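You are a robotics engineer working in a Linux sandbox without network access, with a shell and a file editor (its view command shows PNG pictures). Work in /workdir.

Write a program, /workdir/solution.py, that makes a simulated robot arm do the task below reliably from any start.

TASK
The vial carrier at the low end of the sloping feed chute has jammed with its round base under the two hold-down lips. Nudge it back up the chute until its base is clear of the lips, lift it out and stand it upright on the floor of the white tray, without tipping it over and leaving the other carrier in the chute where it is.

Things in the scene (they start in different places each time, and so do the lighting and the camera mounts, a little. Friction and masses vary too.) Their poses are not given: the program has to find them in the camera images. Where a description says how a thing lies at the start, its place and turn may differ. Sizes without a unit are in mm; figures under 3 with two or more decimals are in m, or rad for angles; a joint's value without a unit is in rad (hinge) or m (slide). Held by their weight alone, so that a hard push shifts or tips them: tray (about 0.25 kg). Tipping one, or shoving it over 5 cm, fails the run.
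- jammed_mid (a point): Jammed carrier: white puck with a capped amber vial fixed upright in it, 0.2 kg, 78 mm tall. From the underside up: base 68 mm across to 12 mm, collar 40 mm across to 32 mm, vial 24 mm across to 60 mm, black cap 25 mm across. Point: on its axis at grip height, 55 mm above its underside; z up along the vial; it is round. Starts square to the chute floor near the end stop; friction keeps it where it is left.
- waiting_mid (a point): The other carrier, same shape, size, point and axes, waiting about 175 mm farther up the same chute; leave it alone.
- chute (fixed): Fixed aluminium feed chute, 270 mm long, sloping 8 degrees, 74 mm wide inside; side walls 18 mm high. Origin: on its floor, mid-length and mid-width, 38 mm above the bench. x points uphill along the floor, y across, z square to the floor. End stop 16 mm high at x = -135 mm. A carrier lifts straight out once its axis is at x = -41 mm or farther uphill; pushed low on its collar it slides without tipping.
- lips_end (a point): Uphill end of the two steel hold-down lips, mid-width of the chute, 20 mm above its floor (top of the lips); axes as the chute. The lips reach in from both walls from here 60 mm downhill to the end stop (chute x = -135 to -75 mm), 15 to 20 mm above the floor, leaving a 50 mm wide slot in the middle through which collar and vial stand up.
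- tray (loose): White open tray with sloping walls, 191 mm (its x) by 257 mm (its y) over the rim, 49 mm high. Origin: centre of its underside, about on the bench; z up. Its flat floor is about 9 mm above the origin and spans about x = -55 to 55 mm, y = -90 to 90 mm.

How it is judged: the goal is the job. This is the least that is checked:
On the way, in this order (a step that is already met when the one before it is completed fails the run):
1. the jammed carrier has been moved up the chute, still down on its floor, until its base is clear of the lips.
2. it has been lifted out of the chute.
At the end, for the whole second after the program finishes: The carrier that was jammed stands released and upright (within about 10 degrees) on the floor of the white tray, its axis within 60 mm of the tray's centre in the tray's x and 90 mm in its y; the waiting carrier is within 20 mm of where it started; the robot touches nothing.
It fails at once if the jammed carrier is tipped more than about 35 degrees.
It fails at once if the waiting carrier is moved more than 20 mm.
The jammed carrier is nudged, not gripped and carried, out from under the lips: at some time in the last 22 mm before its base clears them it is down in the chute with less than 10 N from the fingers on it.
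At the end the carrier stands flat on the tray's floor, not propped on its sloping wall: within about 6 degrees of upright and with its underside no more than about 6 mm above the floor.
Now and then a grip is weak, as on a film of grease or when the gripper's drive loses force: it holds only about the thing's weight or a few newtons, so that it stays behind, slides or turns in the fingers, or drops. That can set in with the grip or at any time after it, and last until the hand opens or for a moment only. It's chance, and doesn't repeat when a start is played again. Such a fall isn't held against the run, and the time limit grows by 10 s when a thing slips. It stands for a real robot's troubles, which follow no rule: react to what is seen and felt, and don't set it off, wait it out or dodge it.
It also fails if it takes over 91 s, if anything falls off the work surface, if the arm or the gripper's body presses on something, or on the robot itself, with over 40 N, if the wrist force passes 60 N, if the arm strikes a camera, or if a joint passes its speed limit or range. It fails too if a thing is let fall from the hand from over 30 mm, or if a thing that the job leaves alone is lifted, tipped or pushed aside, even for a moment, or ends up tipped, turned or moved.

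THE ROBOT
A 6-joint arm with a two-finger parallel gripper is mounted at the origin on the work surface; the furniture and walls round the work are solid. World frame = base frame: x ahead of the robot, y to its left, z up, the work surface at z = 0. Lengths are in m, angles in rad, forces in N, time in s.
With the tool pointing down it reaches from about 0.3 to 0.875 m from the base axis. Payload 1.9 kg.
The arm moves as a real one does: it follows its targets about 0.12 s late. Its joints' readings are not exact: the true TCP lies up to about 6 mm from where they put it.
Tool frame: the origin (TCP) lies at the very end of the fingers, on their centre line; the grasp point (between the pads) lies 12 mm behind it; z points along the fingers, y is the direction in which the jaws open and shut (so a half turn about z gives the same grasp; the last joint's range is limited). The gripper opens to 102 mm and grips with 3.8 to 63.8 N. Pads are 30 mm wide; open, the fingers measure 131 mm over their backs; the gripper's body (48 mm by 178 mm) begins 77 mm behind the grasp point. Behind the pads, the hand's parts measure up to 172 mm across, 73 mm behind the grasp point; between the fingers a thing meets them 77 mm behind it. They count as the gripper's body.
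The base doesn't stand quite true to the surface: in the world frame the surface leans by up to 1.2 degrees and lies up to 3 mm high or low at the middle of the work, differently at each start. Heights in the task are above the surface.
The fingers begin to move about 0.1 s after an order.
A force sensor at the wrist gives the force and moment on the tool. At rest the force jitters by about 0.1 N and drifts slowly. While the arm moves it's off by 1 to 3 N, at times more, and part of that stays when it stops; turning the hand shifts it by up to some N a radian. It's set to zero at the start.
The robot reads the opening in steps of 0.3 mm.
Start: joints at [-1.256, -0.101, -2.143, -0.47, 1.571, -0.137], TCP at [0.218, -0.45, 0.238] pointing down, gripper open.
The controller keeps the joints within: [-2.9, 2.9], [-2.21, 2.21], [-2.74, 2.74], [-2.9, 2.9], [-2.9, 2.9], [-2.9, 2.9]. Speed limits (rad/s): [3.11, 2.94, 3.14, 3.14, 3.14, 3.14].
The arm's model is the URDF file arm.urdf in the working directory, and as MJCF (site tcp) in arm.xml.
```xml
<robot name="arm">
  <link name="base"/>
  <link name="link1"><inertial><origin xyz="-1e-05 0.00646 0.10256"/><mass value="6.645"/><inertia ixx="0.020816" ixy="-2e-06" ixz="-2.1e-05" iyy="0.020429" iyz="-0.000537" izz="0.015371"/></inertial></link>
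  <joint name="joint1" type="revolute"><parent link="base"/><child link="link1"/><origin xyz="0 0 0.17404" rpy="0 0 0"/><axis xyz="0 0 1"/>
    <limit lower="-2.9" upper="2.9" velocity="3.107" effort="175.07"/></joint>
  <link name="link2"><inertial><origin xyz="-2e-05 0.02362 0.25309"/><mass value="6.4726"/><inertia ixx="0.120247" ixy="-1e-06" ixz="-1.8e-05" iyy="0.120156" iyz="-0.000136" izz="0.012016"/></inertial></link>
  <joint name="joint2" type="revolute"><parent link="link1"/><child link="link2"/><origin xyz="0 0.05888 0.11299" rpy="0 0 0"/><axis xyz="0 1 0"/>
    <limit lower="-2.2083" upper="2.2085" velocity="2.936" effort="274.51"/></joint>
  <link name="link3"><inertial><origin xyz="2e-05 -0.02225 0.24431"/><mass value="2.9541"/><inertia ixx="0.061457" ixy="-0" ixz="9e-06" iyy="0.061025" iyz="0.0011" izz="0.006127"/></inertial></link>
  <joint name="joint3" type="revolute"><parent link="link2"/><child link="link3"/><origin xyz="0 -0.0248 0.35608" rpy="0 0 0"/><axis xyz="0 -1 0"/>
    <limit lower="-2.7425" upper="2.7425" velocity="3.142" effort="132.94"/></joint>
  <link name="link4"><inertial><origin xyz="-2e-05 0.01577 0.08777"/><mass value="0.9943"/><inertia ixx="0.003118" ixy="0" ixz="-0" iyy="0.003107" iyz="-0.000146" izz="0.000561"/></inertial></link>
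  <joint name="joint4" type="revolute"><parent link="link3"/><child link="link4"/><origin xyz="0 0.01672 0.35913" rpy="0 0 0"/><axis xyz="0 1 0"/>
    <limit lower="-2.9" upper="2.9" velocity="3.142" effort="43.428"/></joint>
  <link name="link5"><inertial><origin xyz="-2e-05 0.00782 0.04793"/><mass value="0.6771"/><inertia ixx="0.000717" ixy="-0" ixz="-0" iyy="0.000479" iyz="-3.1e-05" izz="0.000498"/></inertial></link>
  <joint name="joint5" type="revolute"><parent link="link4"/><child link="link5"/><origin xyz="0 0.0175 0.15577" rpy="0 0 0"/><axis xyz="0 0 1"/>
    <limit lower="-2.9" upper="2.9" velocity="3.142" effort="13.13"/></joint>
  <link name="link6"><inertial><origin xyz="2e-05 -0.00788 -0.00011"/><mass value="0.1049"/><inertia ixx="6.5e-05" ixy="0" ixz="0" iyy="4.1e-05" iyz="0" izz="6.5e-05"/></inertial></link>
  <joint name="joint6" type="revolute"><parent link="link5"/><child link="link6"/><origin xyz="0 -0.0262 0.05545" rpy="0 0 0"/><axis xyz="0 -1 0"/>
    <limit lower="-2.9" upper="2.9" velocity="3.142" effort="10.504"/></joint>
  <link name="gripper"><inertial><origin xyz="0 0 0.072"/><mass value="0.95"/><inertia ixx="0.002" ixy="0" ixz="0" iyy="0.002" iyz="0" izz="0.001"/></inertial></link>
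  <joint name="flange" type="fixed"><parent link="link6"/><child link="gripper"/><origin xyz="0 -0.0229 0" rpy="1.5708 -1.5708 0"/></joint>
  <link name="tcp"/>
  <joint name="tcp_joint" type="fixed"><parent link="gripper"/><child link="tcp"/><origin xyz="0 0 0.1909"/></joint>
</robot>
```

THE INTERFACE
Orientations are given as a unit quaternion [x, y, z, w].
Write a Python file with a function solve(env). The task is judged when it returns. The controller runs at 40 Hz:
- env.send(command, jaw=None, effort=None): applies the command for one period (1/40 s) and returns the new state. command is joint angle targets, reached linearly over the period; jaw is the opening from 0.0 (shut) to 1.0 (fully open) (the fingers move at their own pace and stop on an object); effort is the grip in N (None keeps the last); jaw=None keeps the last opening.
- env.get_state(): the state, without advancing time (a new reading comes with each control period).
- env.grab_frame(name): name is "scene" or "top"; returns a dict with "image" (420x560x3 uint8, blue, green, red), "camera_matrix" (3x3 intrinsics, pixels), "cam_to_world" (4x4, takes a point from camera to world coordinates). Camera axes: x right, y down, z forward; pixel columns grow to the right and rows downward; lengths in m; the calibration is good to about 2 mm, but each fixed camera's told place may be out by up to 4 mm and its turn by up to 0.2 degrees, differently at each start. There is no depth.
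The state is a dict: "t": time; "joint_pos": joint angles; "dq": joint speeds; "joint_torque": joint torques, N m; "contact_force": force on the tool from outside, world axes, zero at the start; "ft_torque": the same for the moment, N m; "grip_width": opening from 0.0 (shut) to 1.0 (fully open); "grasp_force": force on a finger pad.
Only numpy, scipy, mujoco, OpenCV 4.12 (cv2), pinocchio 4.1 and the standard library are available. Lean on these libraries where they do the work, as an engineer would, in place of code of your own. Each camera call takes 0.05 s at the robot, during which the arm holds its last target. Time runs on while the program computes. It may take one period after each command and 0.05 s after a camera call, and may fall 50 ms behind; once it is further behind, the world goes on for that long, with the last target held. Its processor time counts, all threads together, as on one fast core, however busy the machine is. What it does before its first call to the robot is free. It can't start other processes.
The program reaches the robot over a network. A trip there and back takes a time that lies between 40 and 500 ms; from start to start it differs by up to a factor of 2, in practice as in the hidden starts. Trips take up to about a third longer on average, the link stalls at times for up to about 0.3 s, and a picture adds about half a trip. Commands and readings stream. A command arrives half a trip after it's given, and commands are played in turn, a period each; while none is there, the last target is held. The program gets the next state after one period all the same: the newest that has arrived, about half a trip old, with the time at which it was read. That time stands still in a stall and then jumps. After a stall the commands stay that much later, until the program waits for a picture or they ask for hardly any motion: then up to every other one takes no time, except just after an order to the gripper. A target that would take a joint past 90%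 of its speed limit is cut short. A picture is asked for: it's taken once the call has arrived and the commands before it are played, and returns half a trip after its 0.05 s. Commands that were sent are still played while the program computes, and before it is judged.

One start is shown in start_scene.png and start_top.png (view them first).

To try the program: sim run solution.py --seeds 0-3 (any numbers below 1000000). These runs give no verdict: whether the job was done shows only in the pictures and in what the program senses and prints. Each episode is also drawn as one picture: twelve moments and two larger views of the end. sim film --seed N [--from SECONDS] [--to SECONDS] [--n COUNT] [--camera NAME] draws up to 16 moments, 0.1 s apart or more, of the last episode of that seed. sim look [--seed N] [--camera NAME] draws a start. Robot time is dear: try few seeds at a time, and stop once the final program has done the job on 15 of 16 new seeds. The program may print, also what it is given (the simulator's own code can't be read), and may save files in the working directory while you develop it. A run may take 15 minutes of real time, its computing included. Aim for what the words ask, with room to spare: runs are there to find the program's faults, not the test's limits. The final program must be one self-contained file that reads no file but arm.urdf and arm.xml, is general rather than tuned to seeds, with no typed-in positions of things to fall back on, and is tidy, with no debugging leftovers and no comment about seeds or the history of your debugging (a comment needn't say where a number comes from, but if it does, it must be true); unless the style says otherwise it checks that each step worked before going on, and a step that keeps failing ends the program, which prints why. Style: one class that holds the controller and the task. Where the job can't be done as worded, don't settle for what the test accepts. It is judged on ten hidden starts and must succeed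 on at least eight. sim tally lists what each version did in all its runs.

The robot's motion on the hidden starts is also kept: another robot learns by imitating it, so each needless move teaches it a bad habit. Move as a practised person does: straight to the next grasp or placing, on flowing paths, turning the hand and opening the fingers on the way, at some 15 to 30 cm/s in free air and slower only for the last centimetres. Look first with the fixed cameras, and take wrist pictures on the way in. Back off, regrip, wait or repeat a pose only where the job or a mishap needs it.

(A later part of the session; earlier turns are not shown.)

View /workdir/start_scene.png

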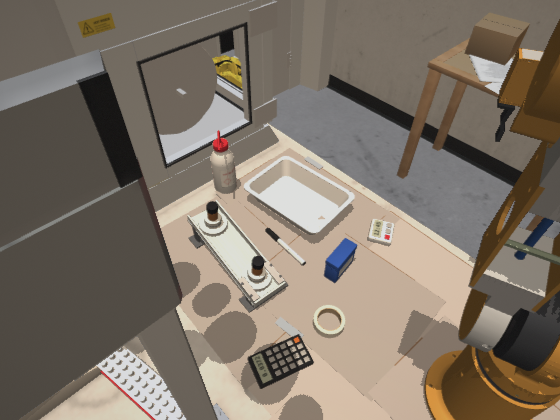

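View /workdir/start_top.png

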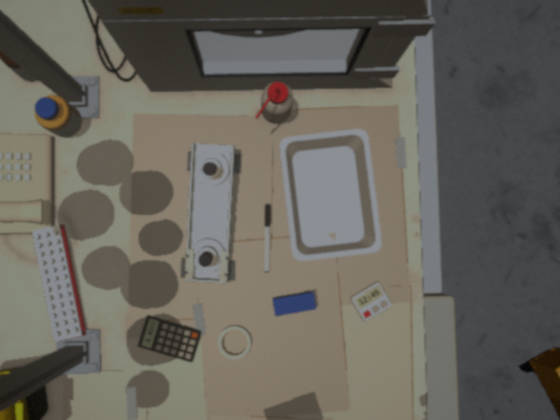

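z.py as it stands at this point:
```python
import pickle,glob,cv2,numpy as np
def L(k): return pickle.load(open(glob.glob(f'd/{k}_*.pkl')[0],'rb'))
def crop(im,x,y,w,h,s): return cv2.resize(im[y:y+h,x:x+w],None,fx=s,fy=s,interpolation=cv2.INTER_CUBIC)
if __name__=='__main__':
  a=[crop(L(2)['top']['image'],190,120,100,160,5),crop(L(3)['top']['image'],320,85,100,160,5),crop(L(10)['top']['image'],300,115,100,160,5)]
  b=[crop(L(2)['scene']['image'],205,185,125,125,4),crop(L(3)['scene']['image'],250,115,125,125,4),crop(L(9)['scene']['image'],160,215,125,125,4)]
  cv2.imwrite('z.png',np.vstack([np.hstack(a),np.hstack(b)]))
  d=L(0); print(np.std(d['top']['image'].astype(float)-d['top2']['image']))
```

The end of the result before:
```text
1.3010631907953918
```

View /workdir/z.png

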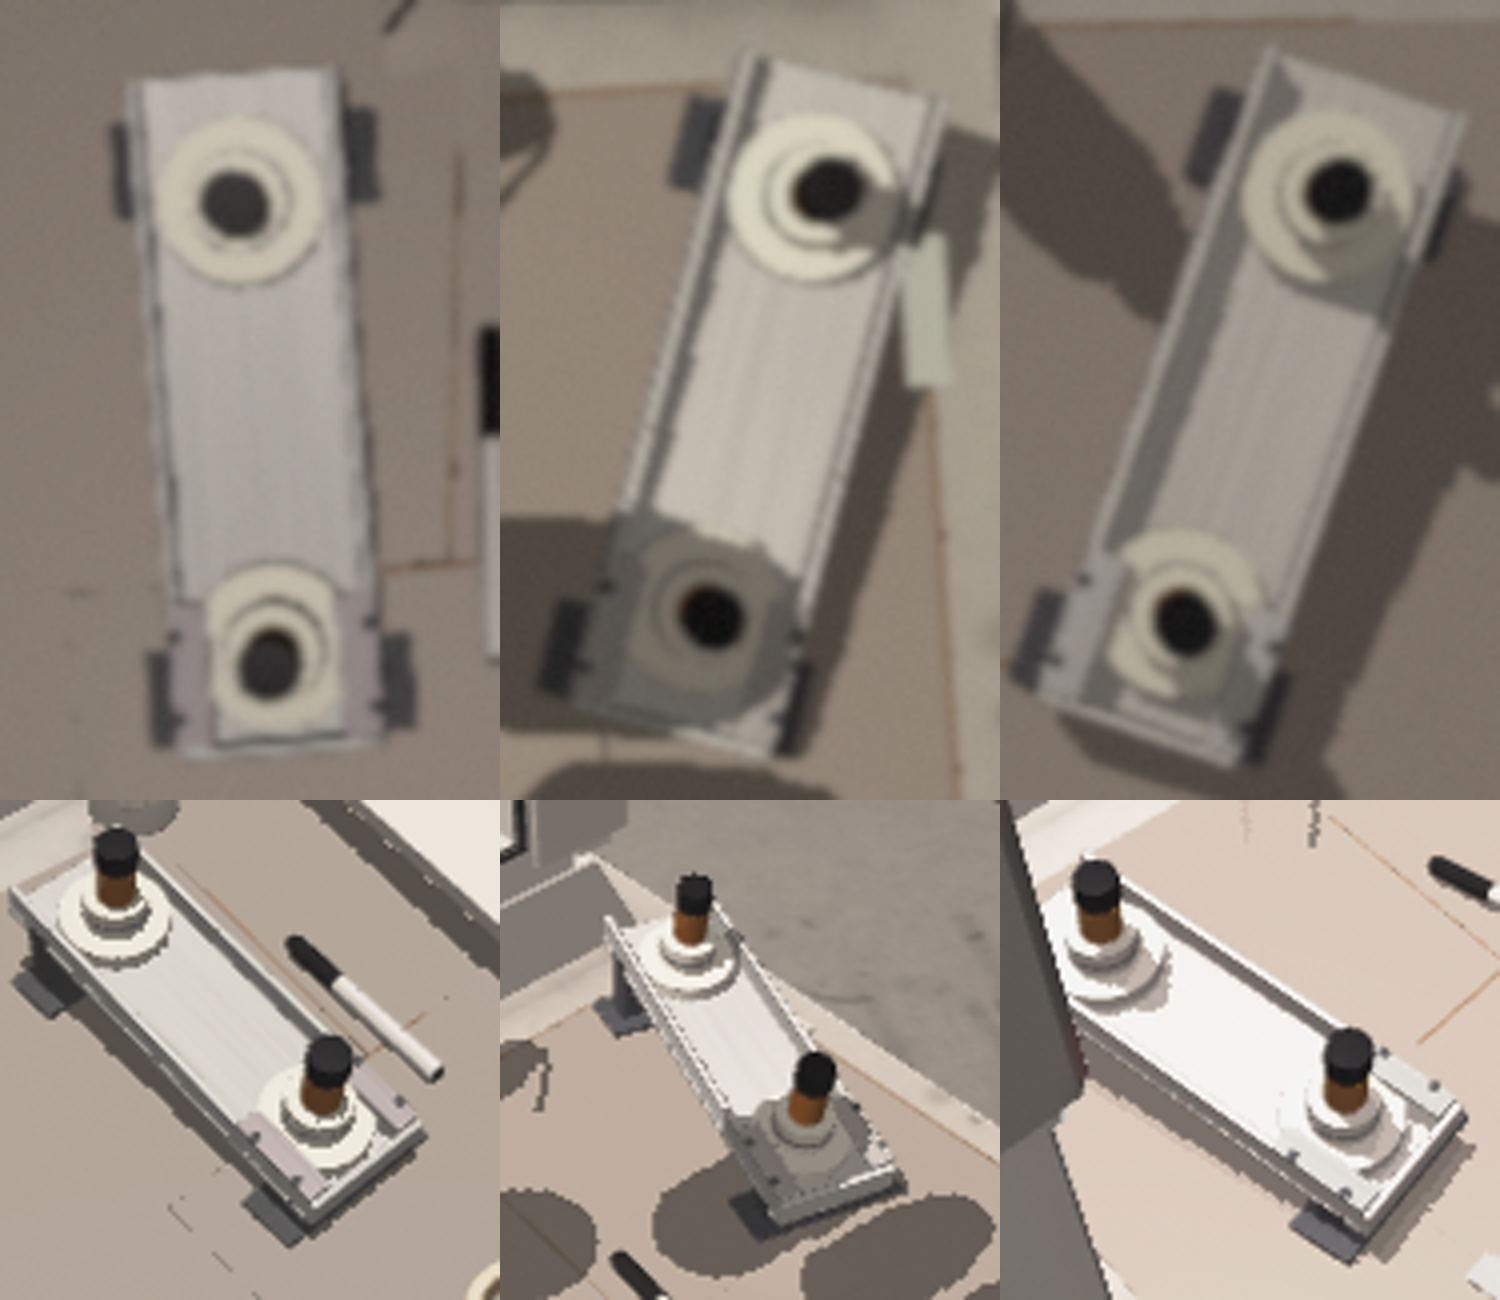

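```bash
cd /workdir; cat > per.py <<'E'
import cv2, numpy as np
from scipy.ndimage import map_coordinates
from scipy.optimize import least_squares, minimize
UP=np.array([0,0,1.])
def unit(v): return v/np.linalg.norm(v,axis=-1,keepdims=True)
def project(f,p):
    T=f['cam_to_world']; c=(np.asarray(p)-T[:3,3])@T[:3,:3]@f['camera_matrix'].T
    return c[...,:2]/c[...,2:]
def backproject(f,px,z):
    T=f['cam_to_world']; r=T[:3,:3]@np.linalg.solve(f['camera_matrix'],[px[0],px[1],1.])
    return T[:3,3]+r*(z-T[2,3])/r[2]
def sample(im,px):
    return map_coordinates(im,[px[...,1],px[...,0]],order=1,mode='nearest')
def prep(f):
    im=f['image'].astype(np.float32)
    f['logb']=np.log(im[...,0]+15)
    f['amber']=(im[...,2]-im[...,0])/(im[...,2]+im[...,0]+20)
    f['logg']=np.log(im.mean(2)+15)
    return f
def spots(f):
    L=cv2.GaussianBlur(f['logb'],(0,0),0.8)
    s=f['camera_matrix'][0,0]/(f['cam_to_world'][2,3]-0.09)
    r=int(round(0.022*s)); k=np.zeros((2*r+1,2*r+1),np.uint8); cv2.circle(k,(r,r),r,1,1)
    q=int(round(0.006*s))
    c=cv2.erode(L,k)-cv2.dilate(L,cv2.getStructuringElement(cv2.MORPH_ELLIPSE,(2*q+1,2*q+1)))
    ys,xs=np.nonzero((c==cv2.dilate(c,np.ones((15,15))))&(c>0.1))
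    return sorted([(c[y,x],x,y) for x,y in zip(xs,ys)],reverse=True)
def tray(f):
    res=.004; xs=np.arange(0.15,0.95,res); ys=np.arange(-.5,.5,res)
    G=np.stack(np.meshgrid(xs,ys,[0.049],indexing='ij'),-1)[:,:,0]
    px=project(f,G).astype(np.float32)
    O=cv2.remap(f['logg'],px,None,cv2.INTER_LINEAR,borderMode=cv2.BORDER_REPLICATE)
    return O
if __name__=='__main__':
    from z import L
    o=[]
    for k in range(12):
        d=L(k); t=prep(d['top']); print(k,[(round(float(c),2),)+tuple(backproject(t,(x,y),.09)[:2].round(3).tolist()) for c,x,y in spots(t)[:6]])
    for k,c in((2,(.6,-.27)),(0,(.55,.19)),(10,(.5,.15))):
        f=L(k)['top']; xs=np.arange(-.2,.2,.0007)
        G=np.stack(np.meshgrid(c[0]-xs,c[1]-xs,[0.049],indexing='ij'),-1)[:,:,0]
        o.append(cv2.remap(f['image'],project(f,G).astype(np.float32),None,cv2.INTER_CUBIC))
    cv2.imwrite('z.png',np.hstack(o))
E
python3 per.py
```

View /workdir/z.png

```text
0 [(1.23, 0.633, -0.196), (1.21, 0.473, -0.137), (0.13, 0.672, 0.26)]
1 [(0.92, 0.505, 0.056), (0.82, 0.679, 0.114), (0.16, 0.351, 0.171), (0.11, 0.778, -0.007)]
2 [(0.91, 0.458, 0.066), (0.9, 0.638, 0.076), (0.18, 0.78, -0.018), (0.13, 0.332, 0.143)]
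3 [(1.16, 0.544, -0.165), (0.87, 0.71, -0.22), (0.18, 0.554, 0.543), (0.18, 0.554, 0.545), (0.12, 0.785, -0.018), (0.1, 0.388, 0.169)]
4 [(1.21, 0.484, -0.046), (1.02, 0.652, -0.098), (0.18, 0.357, 0.152), (0.17, 0.777, -0.013)]
5 [(0.85, 0.466, 0.201), (0.74, 0.636, 0.186), (0.13, 0.33, 0.146)]
6 [(1.1, 0.487, 0.117), (1.03, 0.654, 0.093), (0.21, 0.354, 0.14), (0.16, 0.78, -0.016)]
7 [(1.09, 0.509, 0.157), (1.05, 0.679, 0.125), (0.37, 0.851, 0.507), (0.24, 0.783, -0.014), (0.13, 0.316, 0.149), (0.12, 0.17, 0.501)]
8 [(1.08, 0.512, -0.157), (0.96, 0.682, -0.126), (0.27, 0.295, 0.154), (0.17, 0.686, -0.065), (0.16, 0.78, -0.015)]
9 [(0.96, 0.468, 0.159), (0.78, 0.636, 0.192), (0.23, 0.363, 0.196), (0.18, 0.787, -0.011)]
10 [(1.03, 0.675, -0.169), (0.99, 0.509, -0.111), (0.37, 0.776, -0.016), (0.25, 0.3, 0.133)]
11 [(0.65, 0.7, -0.193), (0.58, 0.539, -0.15), (0.18, 0.782, -0.014)]
```

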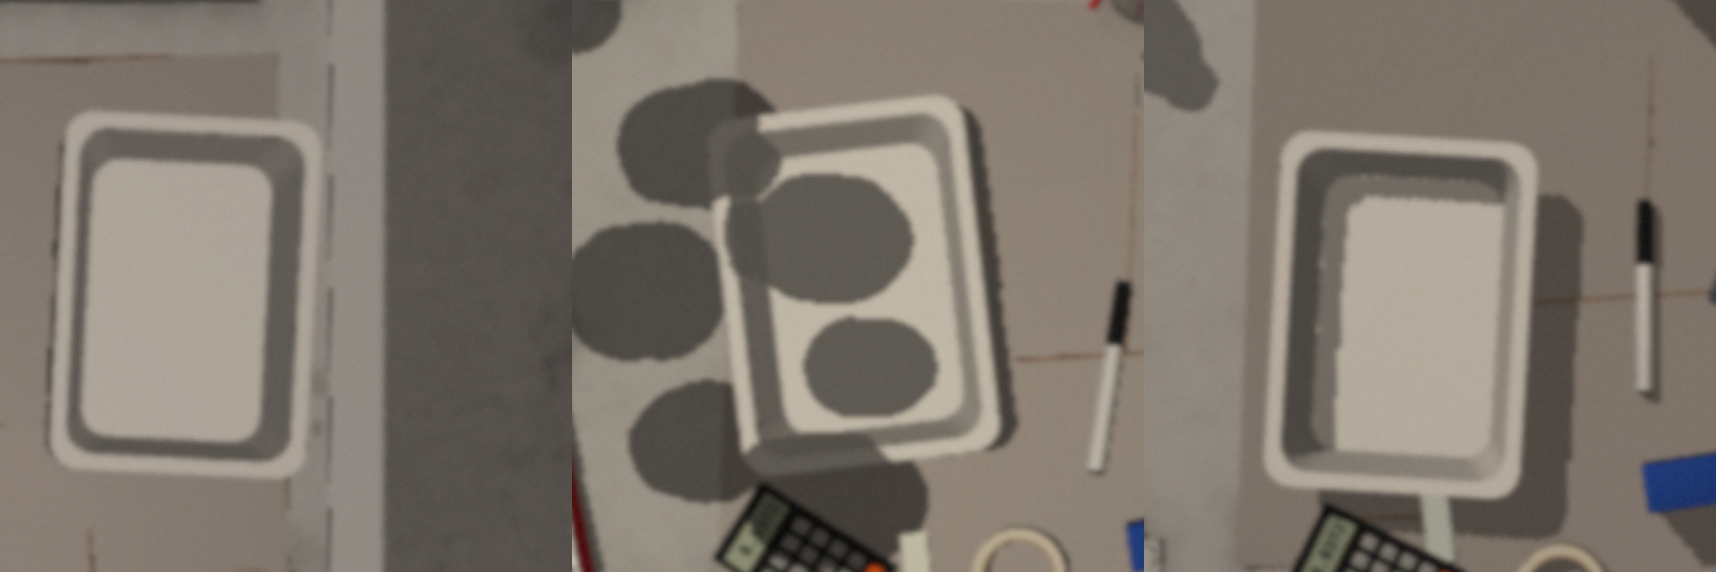

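```bash
cd /workdir; cat > solution.py <<'E'
"""Free the jammed vial carrier from the feed chute and stand it in the tray.

The open hand comes down astride the carrier with its jaws along the chute. The
downhill finger pushes the collar up the chute, then the hand closes on the vial,
lifts the carrier out and lowers it until the tray's floor is felt.
"""
import cv2
import mujoco
import numpy as np
from scipy.ndimage import convolve1d, map_coordinates
from scipy.optimize import least_squares, minimize
from scipy.spatial.transform import Rotation

DT = 1 / 40
UP = np.array([0.0, 0.0, 1.0])

# Carrier. Heights are above its underside; "mid" is the grip point on its axis.
MID_HEIGHT = 0.055
BASE_RADIUS = 0.034
COLLAR_RADIUS = 0.020
VIAL_RINGS = ((-0.023, 0.012), (0.005, 0.0125), (0.023, 0.0125))  # (above mid, radius)

# Chute. Stations are distances along its x axis.
SLOPE = np.radians(8)
CHUTE_HEIGHT = 0.038
JAM_STATION = -0.098
CLEAR_STATION = -0.041
PICK_STATION = -0.024
CARRIER_SPACING = 0.175

# Tray. The rim is the bright band as the top camera shows it.
RIM_HEIGHT = 0.049
RIM_HALF = np.array([0.089, 0.1245])
RIM_WIDTH = 0.011
FLOOR_HEIGHT = 0.009
FLOOR_HALF = np.array([0.055, 0.090])

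# Hand.
FULL_OPENING = 0.102
PAD_DEPTH = 0.012
STRADDLE_OPENING = 0.068
GRIP_FORCE = 15.0  # light enough for the vial to slide rather than be pressed down hard
PUSH_HEIGHT = 0.024  # fingertips over the chute floor: above the lips, on the collar
LIFT = 0.068
CARRY_HEIGHT = 0.090  # underside of the carrier over the bench
FAST, MEDIUM, SLOW, CREEP = 0.28, 0.14, 0.07, 0.025
TURN_RATE = 1.2
ATTEMPTS = 4


class StepFailed(Exception):
    """A step of the job could not be completed."""


def unit(v):
    return v / np.linalg.norm(v, axis=-1, keepdims=True)


def turn_2d(angle):
    c, s = np.cos(angle), np.sin(angle)
    return np.array([[c, -s], [s, c]])


class CarrierRescue:
    """Perception, arm control and the task.

    A hand pose is [x, y, z, lean x, lean y, heading, opening]: the TCP, the level part of
    the unit vector up the fingers, the direction of the jaws and the gap between them.
    """

    def __init__(self, env):
        self.env = env
        self.model = mujoco.MjModel.from_xml_path("arm.xml")
        self.data = mujoco.MjData(self.model)
        self.state = env.get_state()
        self.joints = np.array(self.state["joint_pos"])
        self.pose = self.measured_pose()
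        self.home = self.pose.copy()

    # ------------------------------------------------------------------ cameras

    def look(self, name):
        """A frame, with its blue channel, in which both cap and vial are dark."""
        frame = dict(self.env.grab_frame(name))
        frame["blue"] = frame["image"][..., 0].astype(np.float32)
        frame["log_blue"] = np.log(frame["blue"] + 15)
        return frame

    @staticmethod
    def project(frame, points):
        mount = frame["cam_to_world"]
        seen = (points - mount[:3, 3]) @ mount[:3, :3] @ frame["camera_matrix"].T
        return seen[..., :2] / seen[..., 2:]

    @staticmethod
    def at_height(frame, pixel, z):
        mount = frame["cam_to_world"]
        ray = mount[:3, :3] @ np.linalg.solve(frame["camera_matrix"], [*pixel, 1.0])
        return mount[:3, 3] + ray * (z - mount[2, 3]) / ray[2]

    @staticmethod
    def sample(image, pixels):
        return map_coordinates(image, [pixels[..., 1], pixels[..., 0]], order=1, mode="nearest")

    @staticmethod
    def pixels_per_metre(frame, point):
        mount = frame["cam_to_world"]
        return frame["camera_matrix"][0, 0] / ((point - mount[:3, 3]) @ mount[:3, 2])

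    def dark_spots(self, top):
        """Pixels of cap-sized dark spots that are lighter all round, the clearest first."""
        scale = self.pixels_per_metre(top, top["cam_to_world"][:3, 3] * [1, 1, 0.06])
        image = cv2.GaussianBlur(top["log_blue"], (0, 0), 0.8)
        outer, inner = round(0.022 * scale), round(0.006 * scale)
        ring = cv2.circle(np.zeros((2 * outer + 1,) * 2, np.uint8), (outer, outer), outer, 1)
        core = cv2.getStructuringElement(cv2.MORPH_ELLIPSE, (2 * inner + 1,) * 2)
        depth = cv2.erode(image, ring) - cv2.dilate(image, core)
        rows, cols = np.nonzero((depth == cv2.dilate(depth, np.ones((15, 15)))) & (depth > 0.12))
        order = np.argsort(-depth[rows, cols])[:6]
        return np.column_stack([cols, rows])[order].astype(float)

    def vial_pixels(self, frame, mid, axis):
        """Pixels of points on rings round the vial and its cap."""
        u = unit(np.cross(axis, [1.0, 0.0, 0.0]))
        angles = np.linspace(0, 2 * np.pi, 24, endpoint=False)[:, None]
        circle = np.cos(angles) * u + np.sin(angles) * np.cross(axis, u)
        return self.project(frame, np.vstack([mid + h * axis + r * circle for h, r in VIAL_RINGS]))

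    def vial_outline(self, frame, mid, axis):
        """Evenly spaced pixels on the silhouette of vial and cap, and their outward normals."""
        hull = cv2.convexHull(self.vial_pixels(frame, mid, axis).astype(np.float32))[:, 0]
        hull = np.vstack([hull, hull[:1]]).astype(float)
        arc = np.r_[0, np.cumsum(np.linalg.norm(np.diff(hull, axis=0), axis=1))]
        stops = np.linspace(0, arc[-1], 36, endpoint=False)
        points = np.column_stack([np.interp(stops, arc, c) for c in hull.T])
        along = unit(np.roll(points, -1, 0) - np.roll(points, 1, 0))
        return points, np.column_stack([along[:, 1], -along[:, 0]])

    def match_vial(self, frame, mid, axis, reach):
        """The best contrast of the silhouette within `reach` pixels, and the shift giving it."""
        points, normals = self.vial_outline(frame, mid, axis)
        shifts = np.mgrid[-reach:reach + 1, -reach:reach + 1].reshape(2, -1).T
        outside, inside = (self.sample(frame["log_blue"], shifts[:, None] + points + side * normals)
                           for side in (1.7, -1.7))
        contrast = np.minimum(outside - inside, 0.8).mean(1)
        return contrast.max(), shifts[contrast.argmax()].astype(float)

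    def vial_edges(self, frame, mid, axis, shift):
        """Outline normals, and how far along each of them the image's edge lies."""
        points, normals = self.vial_outline(frame, mid, axis)
        steps = np.arange(-2.5, 2.6, 0.25)
        lines = points[:, None] + shift + steps[:, None] * normals[:, None]
        rise = np.maximum(np.diff(self.sample(frame["blue"], lines)), 0) ** 2 + 1e-6
        found = rise @ (steps[:-1] + 0.125) / rise.sum(1)
        return normals, np.sum((points + shift) * normals, 1) + found

    def fit_vial(self, frames, mid, axis, lean_doubt, height_doubt):
        """Refine a guess at a carrier's mid point and axis from its silhouettes.

        Each camera may be off by a few millimetres, which shows as a shift of its image.
        """
        def unpack(x):
            return x[:3], unit(np.r_[x[3:5], 1.0]), x[5:].reshape(-1, 2)

        def residuals(x, edges):
            point, direction, shifts = unpack(x)
            parts = [(x[3:5] - guess[3:5]) / lean_doubt, [(x[2] - guess[2]) / height_doubt]]
            for frame, shift, (normals, reach) in zip(frames, shifts, edges):
                pixels = self.vial_pixels(frame, point, direction) + shift
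                error = ((pixels @ normals.T).max(0) - reach) / 0.5
                parts += [error / (1 + error ** 2) ** 0.25,
                          shift / (0.003 * self.pixels_per_metre(frame, mid))]
            return np.concatenate(parts)

        shifts = [self.match_vial(frame, mid, axis, 6)[1] for frame in frames]
        x = guess = np.r_[mid, axis[:2] / axis[2], np.ravel(shifts)]
        for _ in range(2):
            point, direction, shifts = unpack(x)
            edges = [self.vial_edges(f, point, direction, s) for f, s in zip(frames, shifts)]
            x = least_squares(residuals, x, args=(edges,), method="lm", x_scale="jac", ftol=1e-3).x
        return unpack(x)[:2]

    def find_chute(self, top, scene):
        """Find both carriers, and from them the chute's axes and origin."""
        def mid_height(station):
            return CHUTE_HEIGHT + station * np.sin(SLOPE) + MID_HEIGHT * np.cos(SLOPE)

        def axes(low, high):
            level = unit((high - low) * [1, 1, 0])
            uphill = level * np.cos(SLOPE) + UP * np.sin(SLOPE)
            return uphill, UP * np.cos(SLOPE) - level * np.sin(SLOPE)

        pairs = []
        spots = self.dark_spots(top)
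        for a in spots:
            for b in spots:
                low = self.at_height(top, a, mid_height(JAM_STATION))
                high = self.at_height(top, b, mid_height(JAM_STATION + CARRIER_SPACING))
                if abs(np.linalg.norm(high - low) - CARRIER_SPACING) < 0.03:
                    normal = axes(low, high)[1]
                    contrast = [[self.match_vial(frame, p, normal, 5)[0] for p in (low, high)]
                                for frame in (top, scene)]
                    pairs.append((np.array(contrast), low, high, normal))
        if not pairs:
            raise StepFailed("the two carriers are not to be seen")
        contrast, low, high, normal = max(pairs, key=lambda pair: pair[0].sum())
        if contrast[0].min() < VIAL_CONTRAST or contrast[1].max() < VIAL_CONTRAST:
            raise StepFailed("the two carriers are not seen clearly")
        low, high = (self.fit_vial([top, scene] if seen > VIAL_CONTRAST else [top], p, normal,
                                   lean_doubt=0.01, height_doubt=0.003)[0]
                     for p, seen in zip((low, high), contrast[1]))
        self.uphill, self.normal = axes(low, high)
        self.chute_origin = low - JAM_STATION * self.uphill - MID_HEIGHT * self.normal
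        self.waiting = high
        return low

    def find_tray(self, top):
        """Find the tray's centre and axes by the outer and inner edges of its rim."""
        cell = 0.004
        corner = np.array([0.15, -0.55])
        ground = corner + cell * np.moveaxis(np.mgrid[:200, :275], 0, -1)
        pixels = self.project(top, np.dstack([ground, np.full(ground.shape[:2], RIM_HEIGHT)]))
        plan = self.sample(np.log(top["image"].mean(2, dtype=np.float32) + 15), pixels)
        slope = np.dstack(np.gradient(plan))
        slope /= np.linalg.norm(slope, axis=2, keepdims=True) + 0.03

        points, normals = [], []
        for across, side in ((0, 1), (0, -1), (1, 1), (1, -1)):
            out, along = side * np.eye(2)[across], np.eye(2)[1 - across]
            for run in np.linspace(-1, 1, 16) * (RIM_HALF[1 - across] - 0.025):
                for inset, brighter in ((0, -out), (RIM_WIDTH, out)):
                    points.append(out * (RIM_HALF[across] - inset) + run * along)
                    normals.append(brighter)
        points, normals = np.array(points), np.array(normals)

        def coarse(angle, margin=40):
            total = np.zeros(plan.shape, np.float32)
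            cells = np.round(points @ turn_2d(angle).T / cell).astype(int) + margin
            padded = np.pad(slope, ((margin, margin), (margin, margin), (0, 0)))
            facing = {}
            for (i, j), normal in zip(cells, map(tuple, normals)):
                if normal not in facing:
                    facing[normal] = (padded @ (turn_2d(angle) @ normal)).astype(np.float32)
                total += facing[normal][i:i + plan.shape[0], j:j + plan.shape[1]]
            return total.max(), *np.unravel_index(total.argmax(), total.shape), np.degrees(angle)

        def mismatch(x):
            turn = turn_2d(np.radians(x[2]))
            cells = (x[:2] + points @ turn.T / cell)[:, ::-1]
            seen = np.column_stack([self.sample(slope[..., k], cells) for k in (0, 1)])
            return -np.mean(np.sum(seen * (normals @ turn.T), 1))

        start = np.array(max(map(coarse, np.radians(np.arange(0, 180, 4))))[1:])
        fit = minimize(mismatch, start, method="Nelder-Mead", options={
            "initial_simplex": start + np.eye(4, 3), "xatol": 0.1, "fatol": 0.01})
        self.tray_score = -fit.fun
        if -fit.fun < 0.25:
            raise StepFailed("the tray is not to be seen")
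        self.tray_centre = corner + cell * fit.x[:2]
        self.tray_axes = turn_2d(np.radians(fit.x[2]))

VIAL_CONTRAST = 0.35
E
cat > tp.py <<'E'
import time,sys,glob,pickle,numpy as np,cv2
from solution import *
np.set_printoptions(precision=4,suppress=True,linewidth=150)
class E:
    def __init__(s,d): s.d=d
    def grab_frame(s,n): return s.d[n]
tiles=[]
for f in sorted(glob.glob('d/*.pkl'),key=lambda f:int(f[2:].split('_')[0])):
    r=CarrierRescue.__new__(CarrierRescue); r.env=E(pickle.load(open(f,'rb')))
    t0=time.process_time(); top,sc=r.look('top'),r.look('scene'); low=r.find_chute(top,sc); t1=time.process_time(); r.find_tray(top); t2=time.process_time()
    m,a=r.fit_vial([top,sc],low,UP,.3,.03)
    print(f[2:5],low,r.waiting,'%.4f'%np.linalg.norm(low-r.waiting),np.array([r.match_vial(fr,p,r.normal,5)[0] for fr in(top,sc) for p in (low,r.waiting)]).round(2),r.tray_centre,'%.2f t %.2f %.2f'%(r.tray_score,t1-t0,t2-t1),'free',(m-low)*1e3,(a-r.normal)[:2]*57)
    im=top['image'].copy()
    c=np.array([[1,1],[1,-1],[-1,-1],[-1,1]])*RIM_HALF@r.tray_axes.T+r.tray_centre
    cv2.polylines(im,[(r.project(top,np.c_[c,[.049]*4])*16).astype(np.int32)],True,(0,0,255),1,cv2.LINE_AA,4)
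    c=np.array([r.chute_origin+x*r.uphill+y*np.cross(r.normal,r.uphill)+.018*r.normal for x,y in[(-.135,.037),(.135,.037),(.135,-.037),(-.135,-.037),(-.135,.037),(-.075,.037),(-.075,-.037)]])
    cv2.polylines(im,[(r.project(top,c)*16).astype(np.int32)],False,(0,255,0),1,cv2.LINE_AA,4)
    tiles.append(im[80:300,120:440])
tiles=tiles[-12:]
cv2.imwrite('z.png',cv2.resize(np.vstack([np.hstack(tiles[i:i+3]) for i in range(0,12,3)]),None,fx=1.8,fy=1.8))
E
OMP_NUM_THREADS=1 python3 tp.py
```

View /workdir/z.png

```text
0_1 [ 0.4722 -0.1374  0.0777] [ 0.6306 -0.1946  0.1026] 0.1702 [0.8  0.8  0.77 0.75] [0.5503 0.1939] 0.78 t 0.05 0.17 free [ 0.066  -0.8379 -3.245 ] [ 2.2615 -1.3651]
1_5 [0.5114 0.0552 0.0782] [0.6804 0.11   0.1015] 0.1792 [0.79 0.8  0.8  0.8 ] [ 0.6161 -0.1454] 0.86 t 0.06 0.14 free [-1.0271  0.0089  1.1737] [3.8241 0.3231]
2_6 [0.4613 0.0695 0.0762] [0.6391 0.0799 0.1029] 0.1801 [0.8  0.8  0.78 0.79] [ 0.5936 -0.1997] 0.83 t 0.07 0.13 free [ 0.8629 -0.9157 -6.9181] [ 2.0321 -0.6737]
3_9 [ 0.5439 -0.1657  0.0746] [ 0.707  -0.2148  0.0988] 0.1720 [0.8 0.8 0.8 0.8] [0.6304 0.1765] 0.74 t 0.05 0.13 free [  2.4101  -3.9123 -10.8218] [1.2765 1.6368]
4_7 [ 0.4894 -0.0474  0.0792] [ 0.6536 -0.0962  0.1035] 0.1729 [0.8  0.8  0.78 0.78] [0.6081 0.1408] 0.81 t 0.05 0.12 free [-0.973   0.4674  2.1896] [2.6509 0.4714]
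5_7 [0.4735 0.2006 0.0776] [0.6367 0.1806 0.1023] 0.1663 [0.76 0.77 0.8  0.8 ] [ 0.5997 -0.1861] 0.76 t 0.06 0.13 free [ 0.6871 -0.0638 -4.461 ] [ 2.3973 -1.7643]
6_5 [0.4922 0.1136 0.079 ] [0.654  0.0899 0.103 ] 0.1653 [0.79 0.79 0.77 0.77] [ 0.63 -0.16] 0.80 t 0.05 0.13 free [-0.6222  0.5346  2.1273] [ 2.1761 -2.3517]
7_1 [0.5089 0.1585 0.0772] [0.6769 0.1255 0.1025] 0.1731 [0.79 0.79 0.8  0.79] [ 0.6062 -0.151 ] 0.85 t 0.06 0.14 free [ 0.5133  0.4387 -3.5057] [ 2.245  -3.2701]
8_2 [ 0.5162 -0.1549  0.0789] [ 0.6821 -0.1207  0.1035] 0.1712 [0.79 0.8  0.79 0.76] [0.5708 0.204 ] 0.77 t 0.06 0.14 free [-1.2104  0.3335  3.2112] [1.8505 3.5534]
9_5 [0.4689 0.1579 0.0753] [0.6355 0.191  0.0992] 0.1715 [0.8  0.79 0.79 0.8 ] [ 0.6394 -0.1911] 0.82 t 0.05 0.12 free [  1.8849  -1.1399 -10.399 ] [ 2.7296 -0.4699]
10_ [ 0.5136 -0.1106  0.0767] [ 0.6758 -0.1659  0.1018] 0.1733 [0.8  0.78 0.79 0.8 ] [0.4801 0.1707] 0.84 t 0.07 0.13 free [ 0.556  -1.923  -4.4021] [1.9002 1.746 ]
11_ [ 0.5385 -0.1563  0.0789] [ 0.699  -0.1962  0.1026] 0.1671 [0.77 0.8  0.74 0.72] [0.5639 0.1497] 0.82 t 0.05 0.13 free [-1.135   0.4947  2.2127] [2.3871 1.0029]
```

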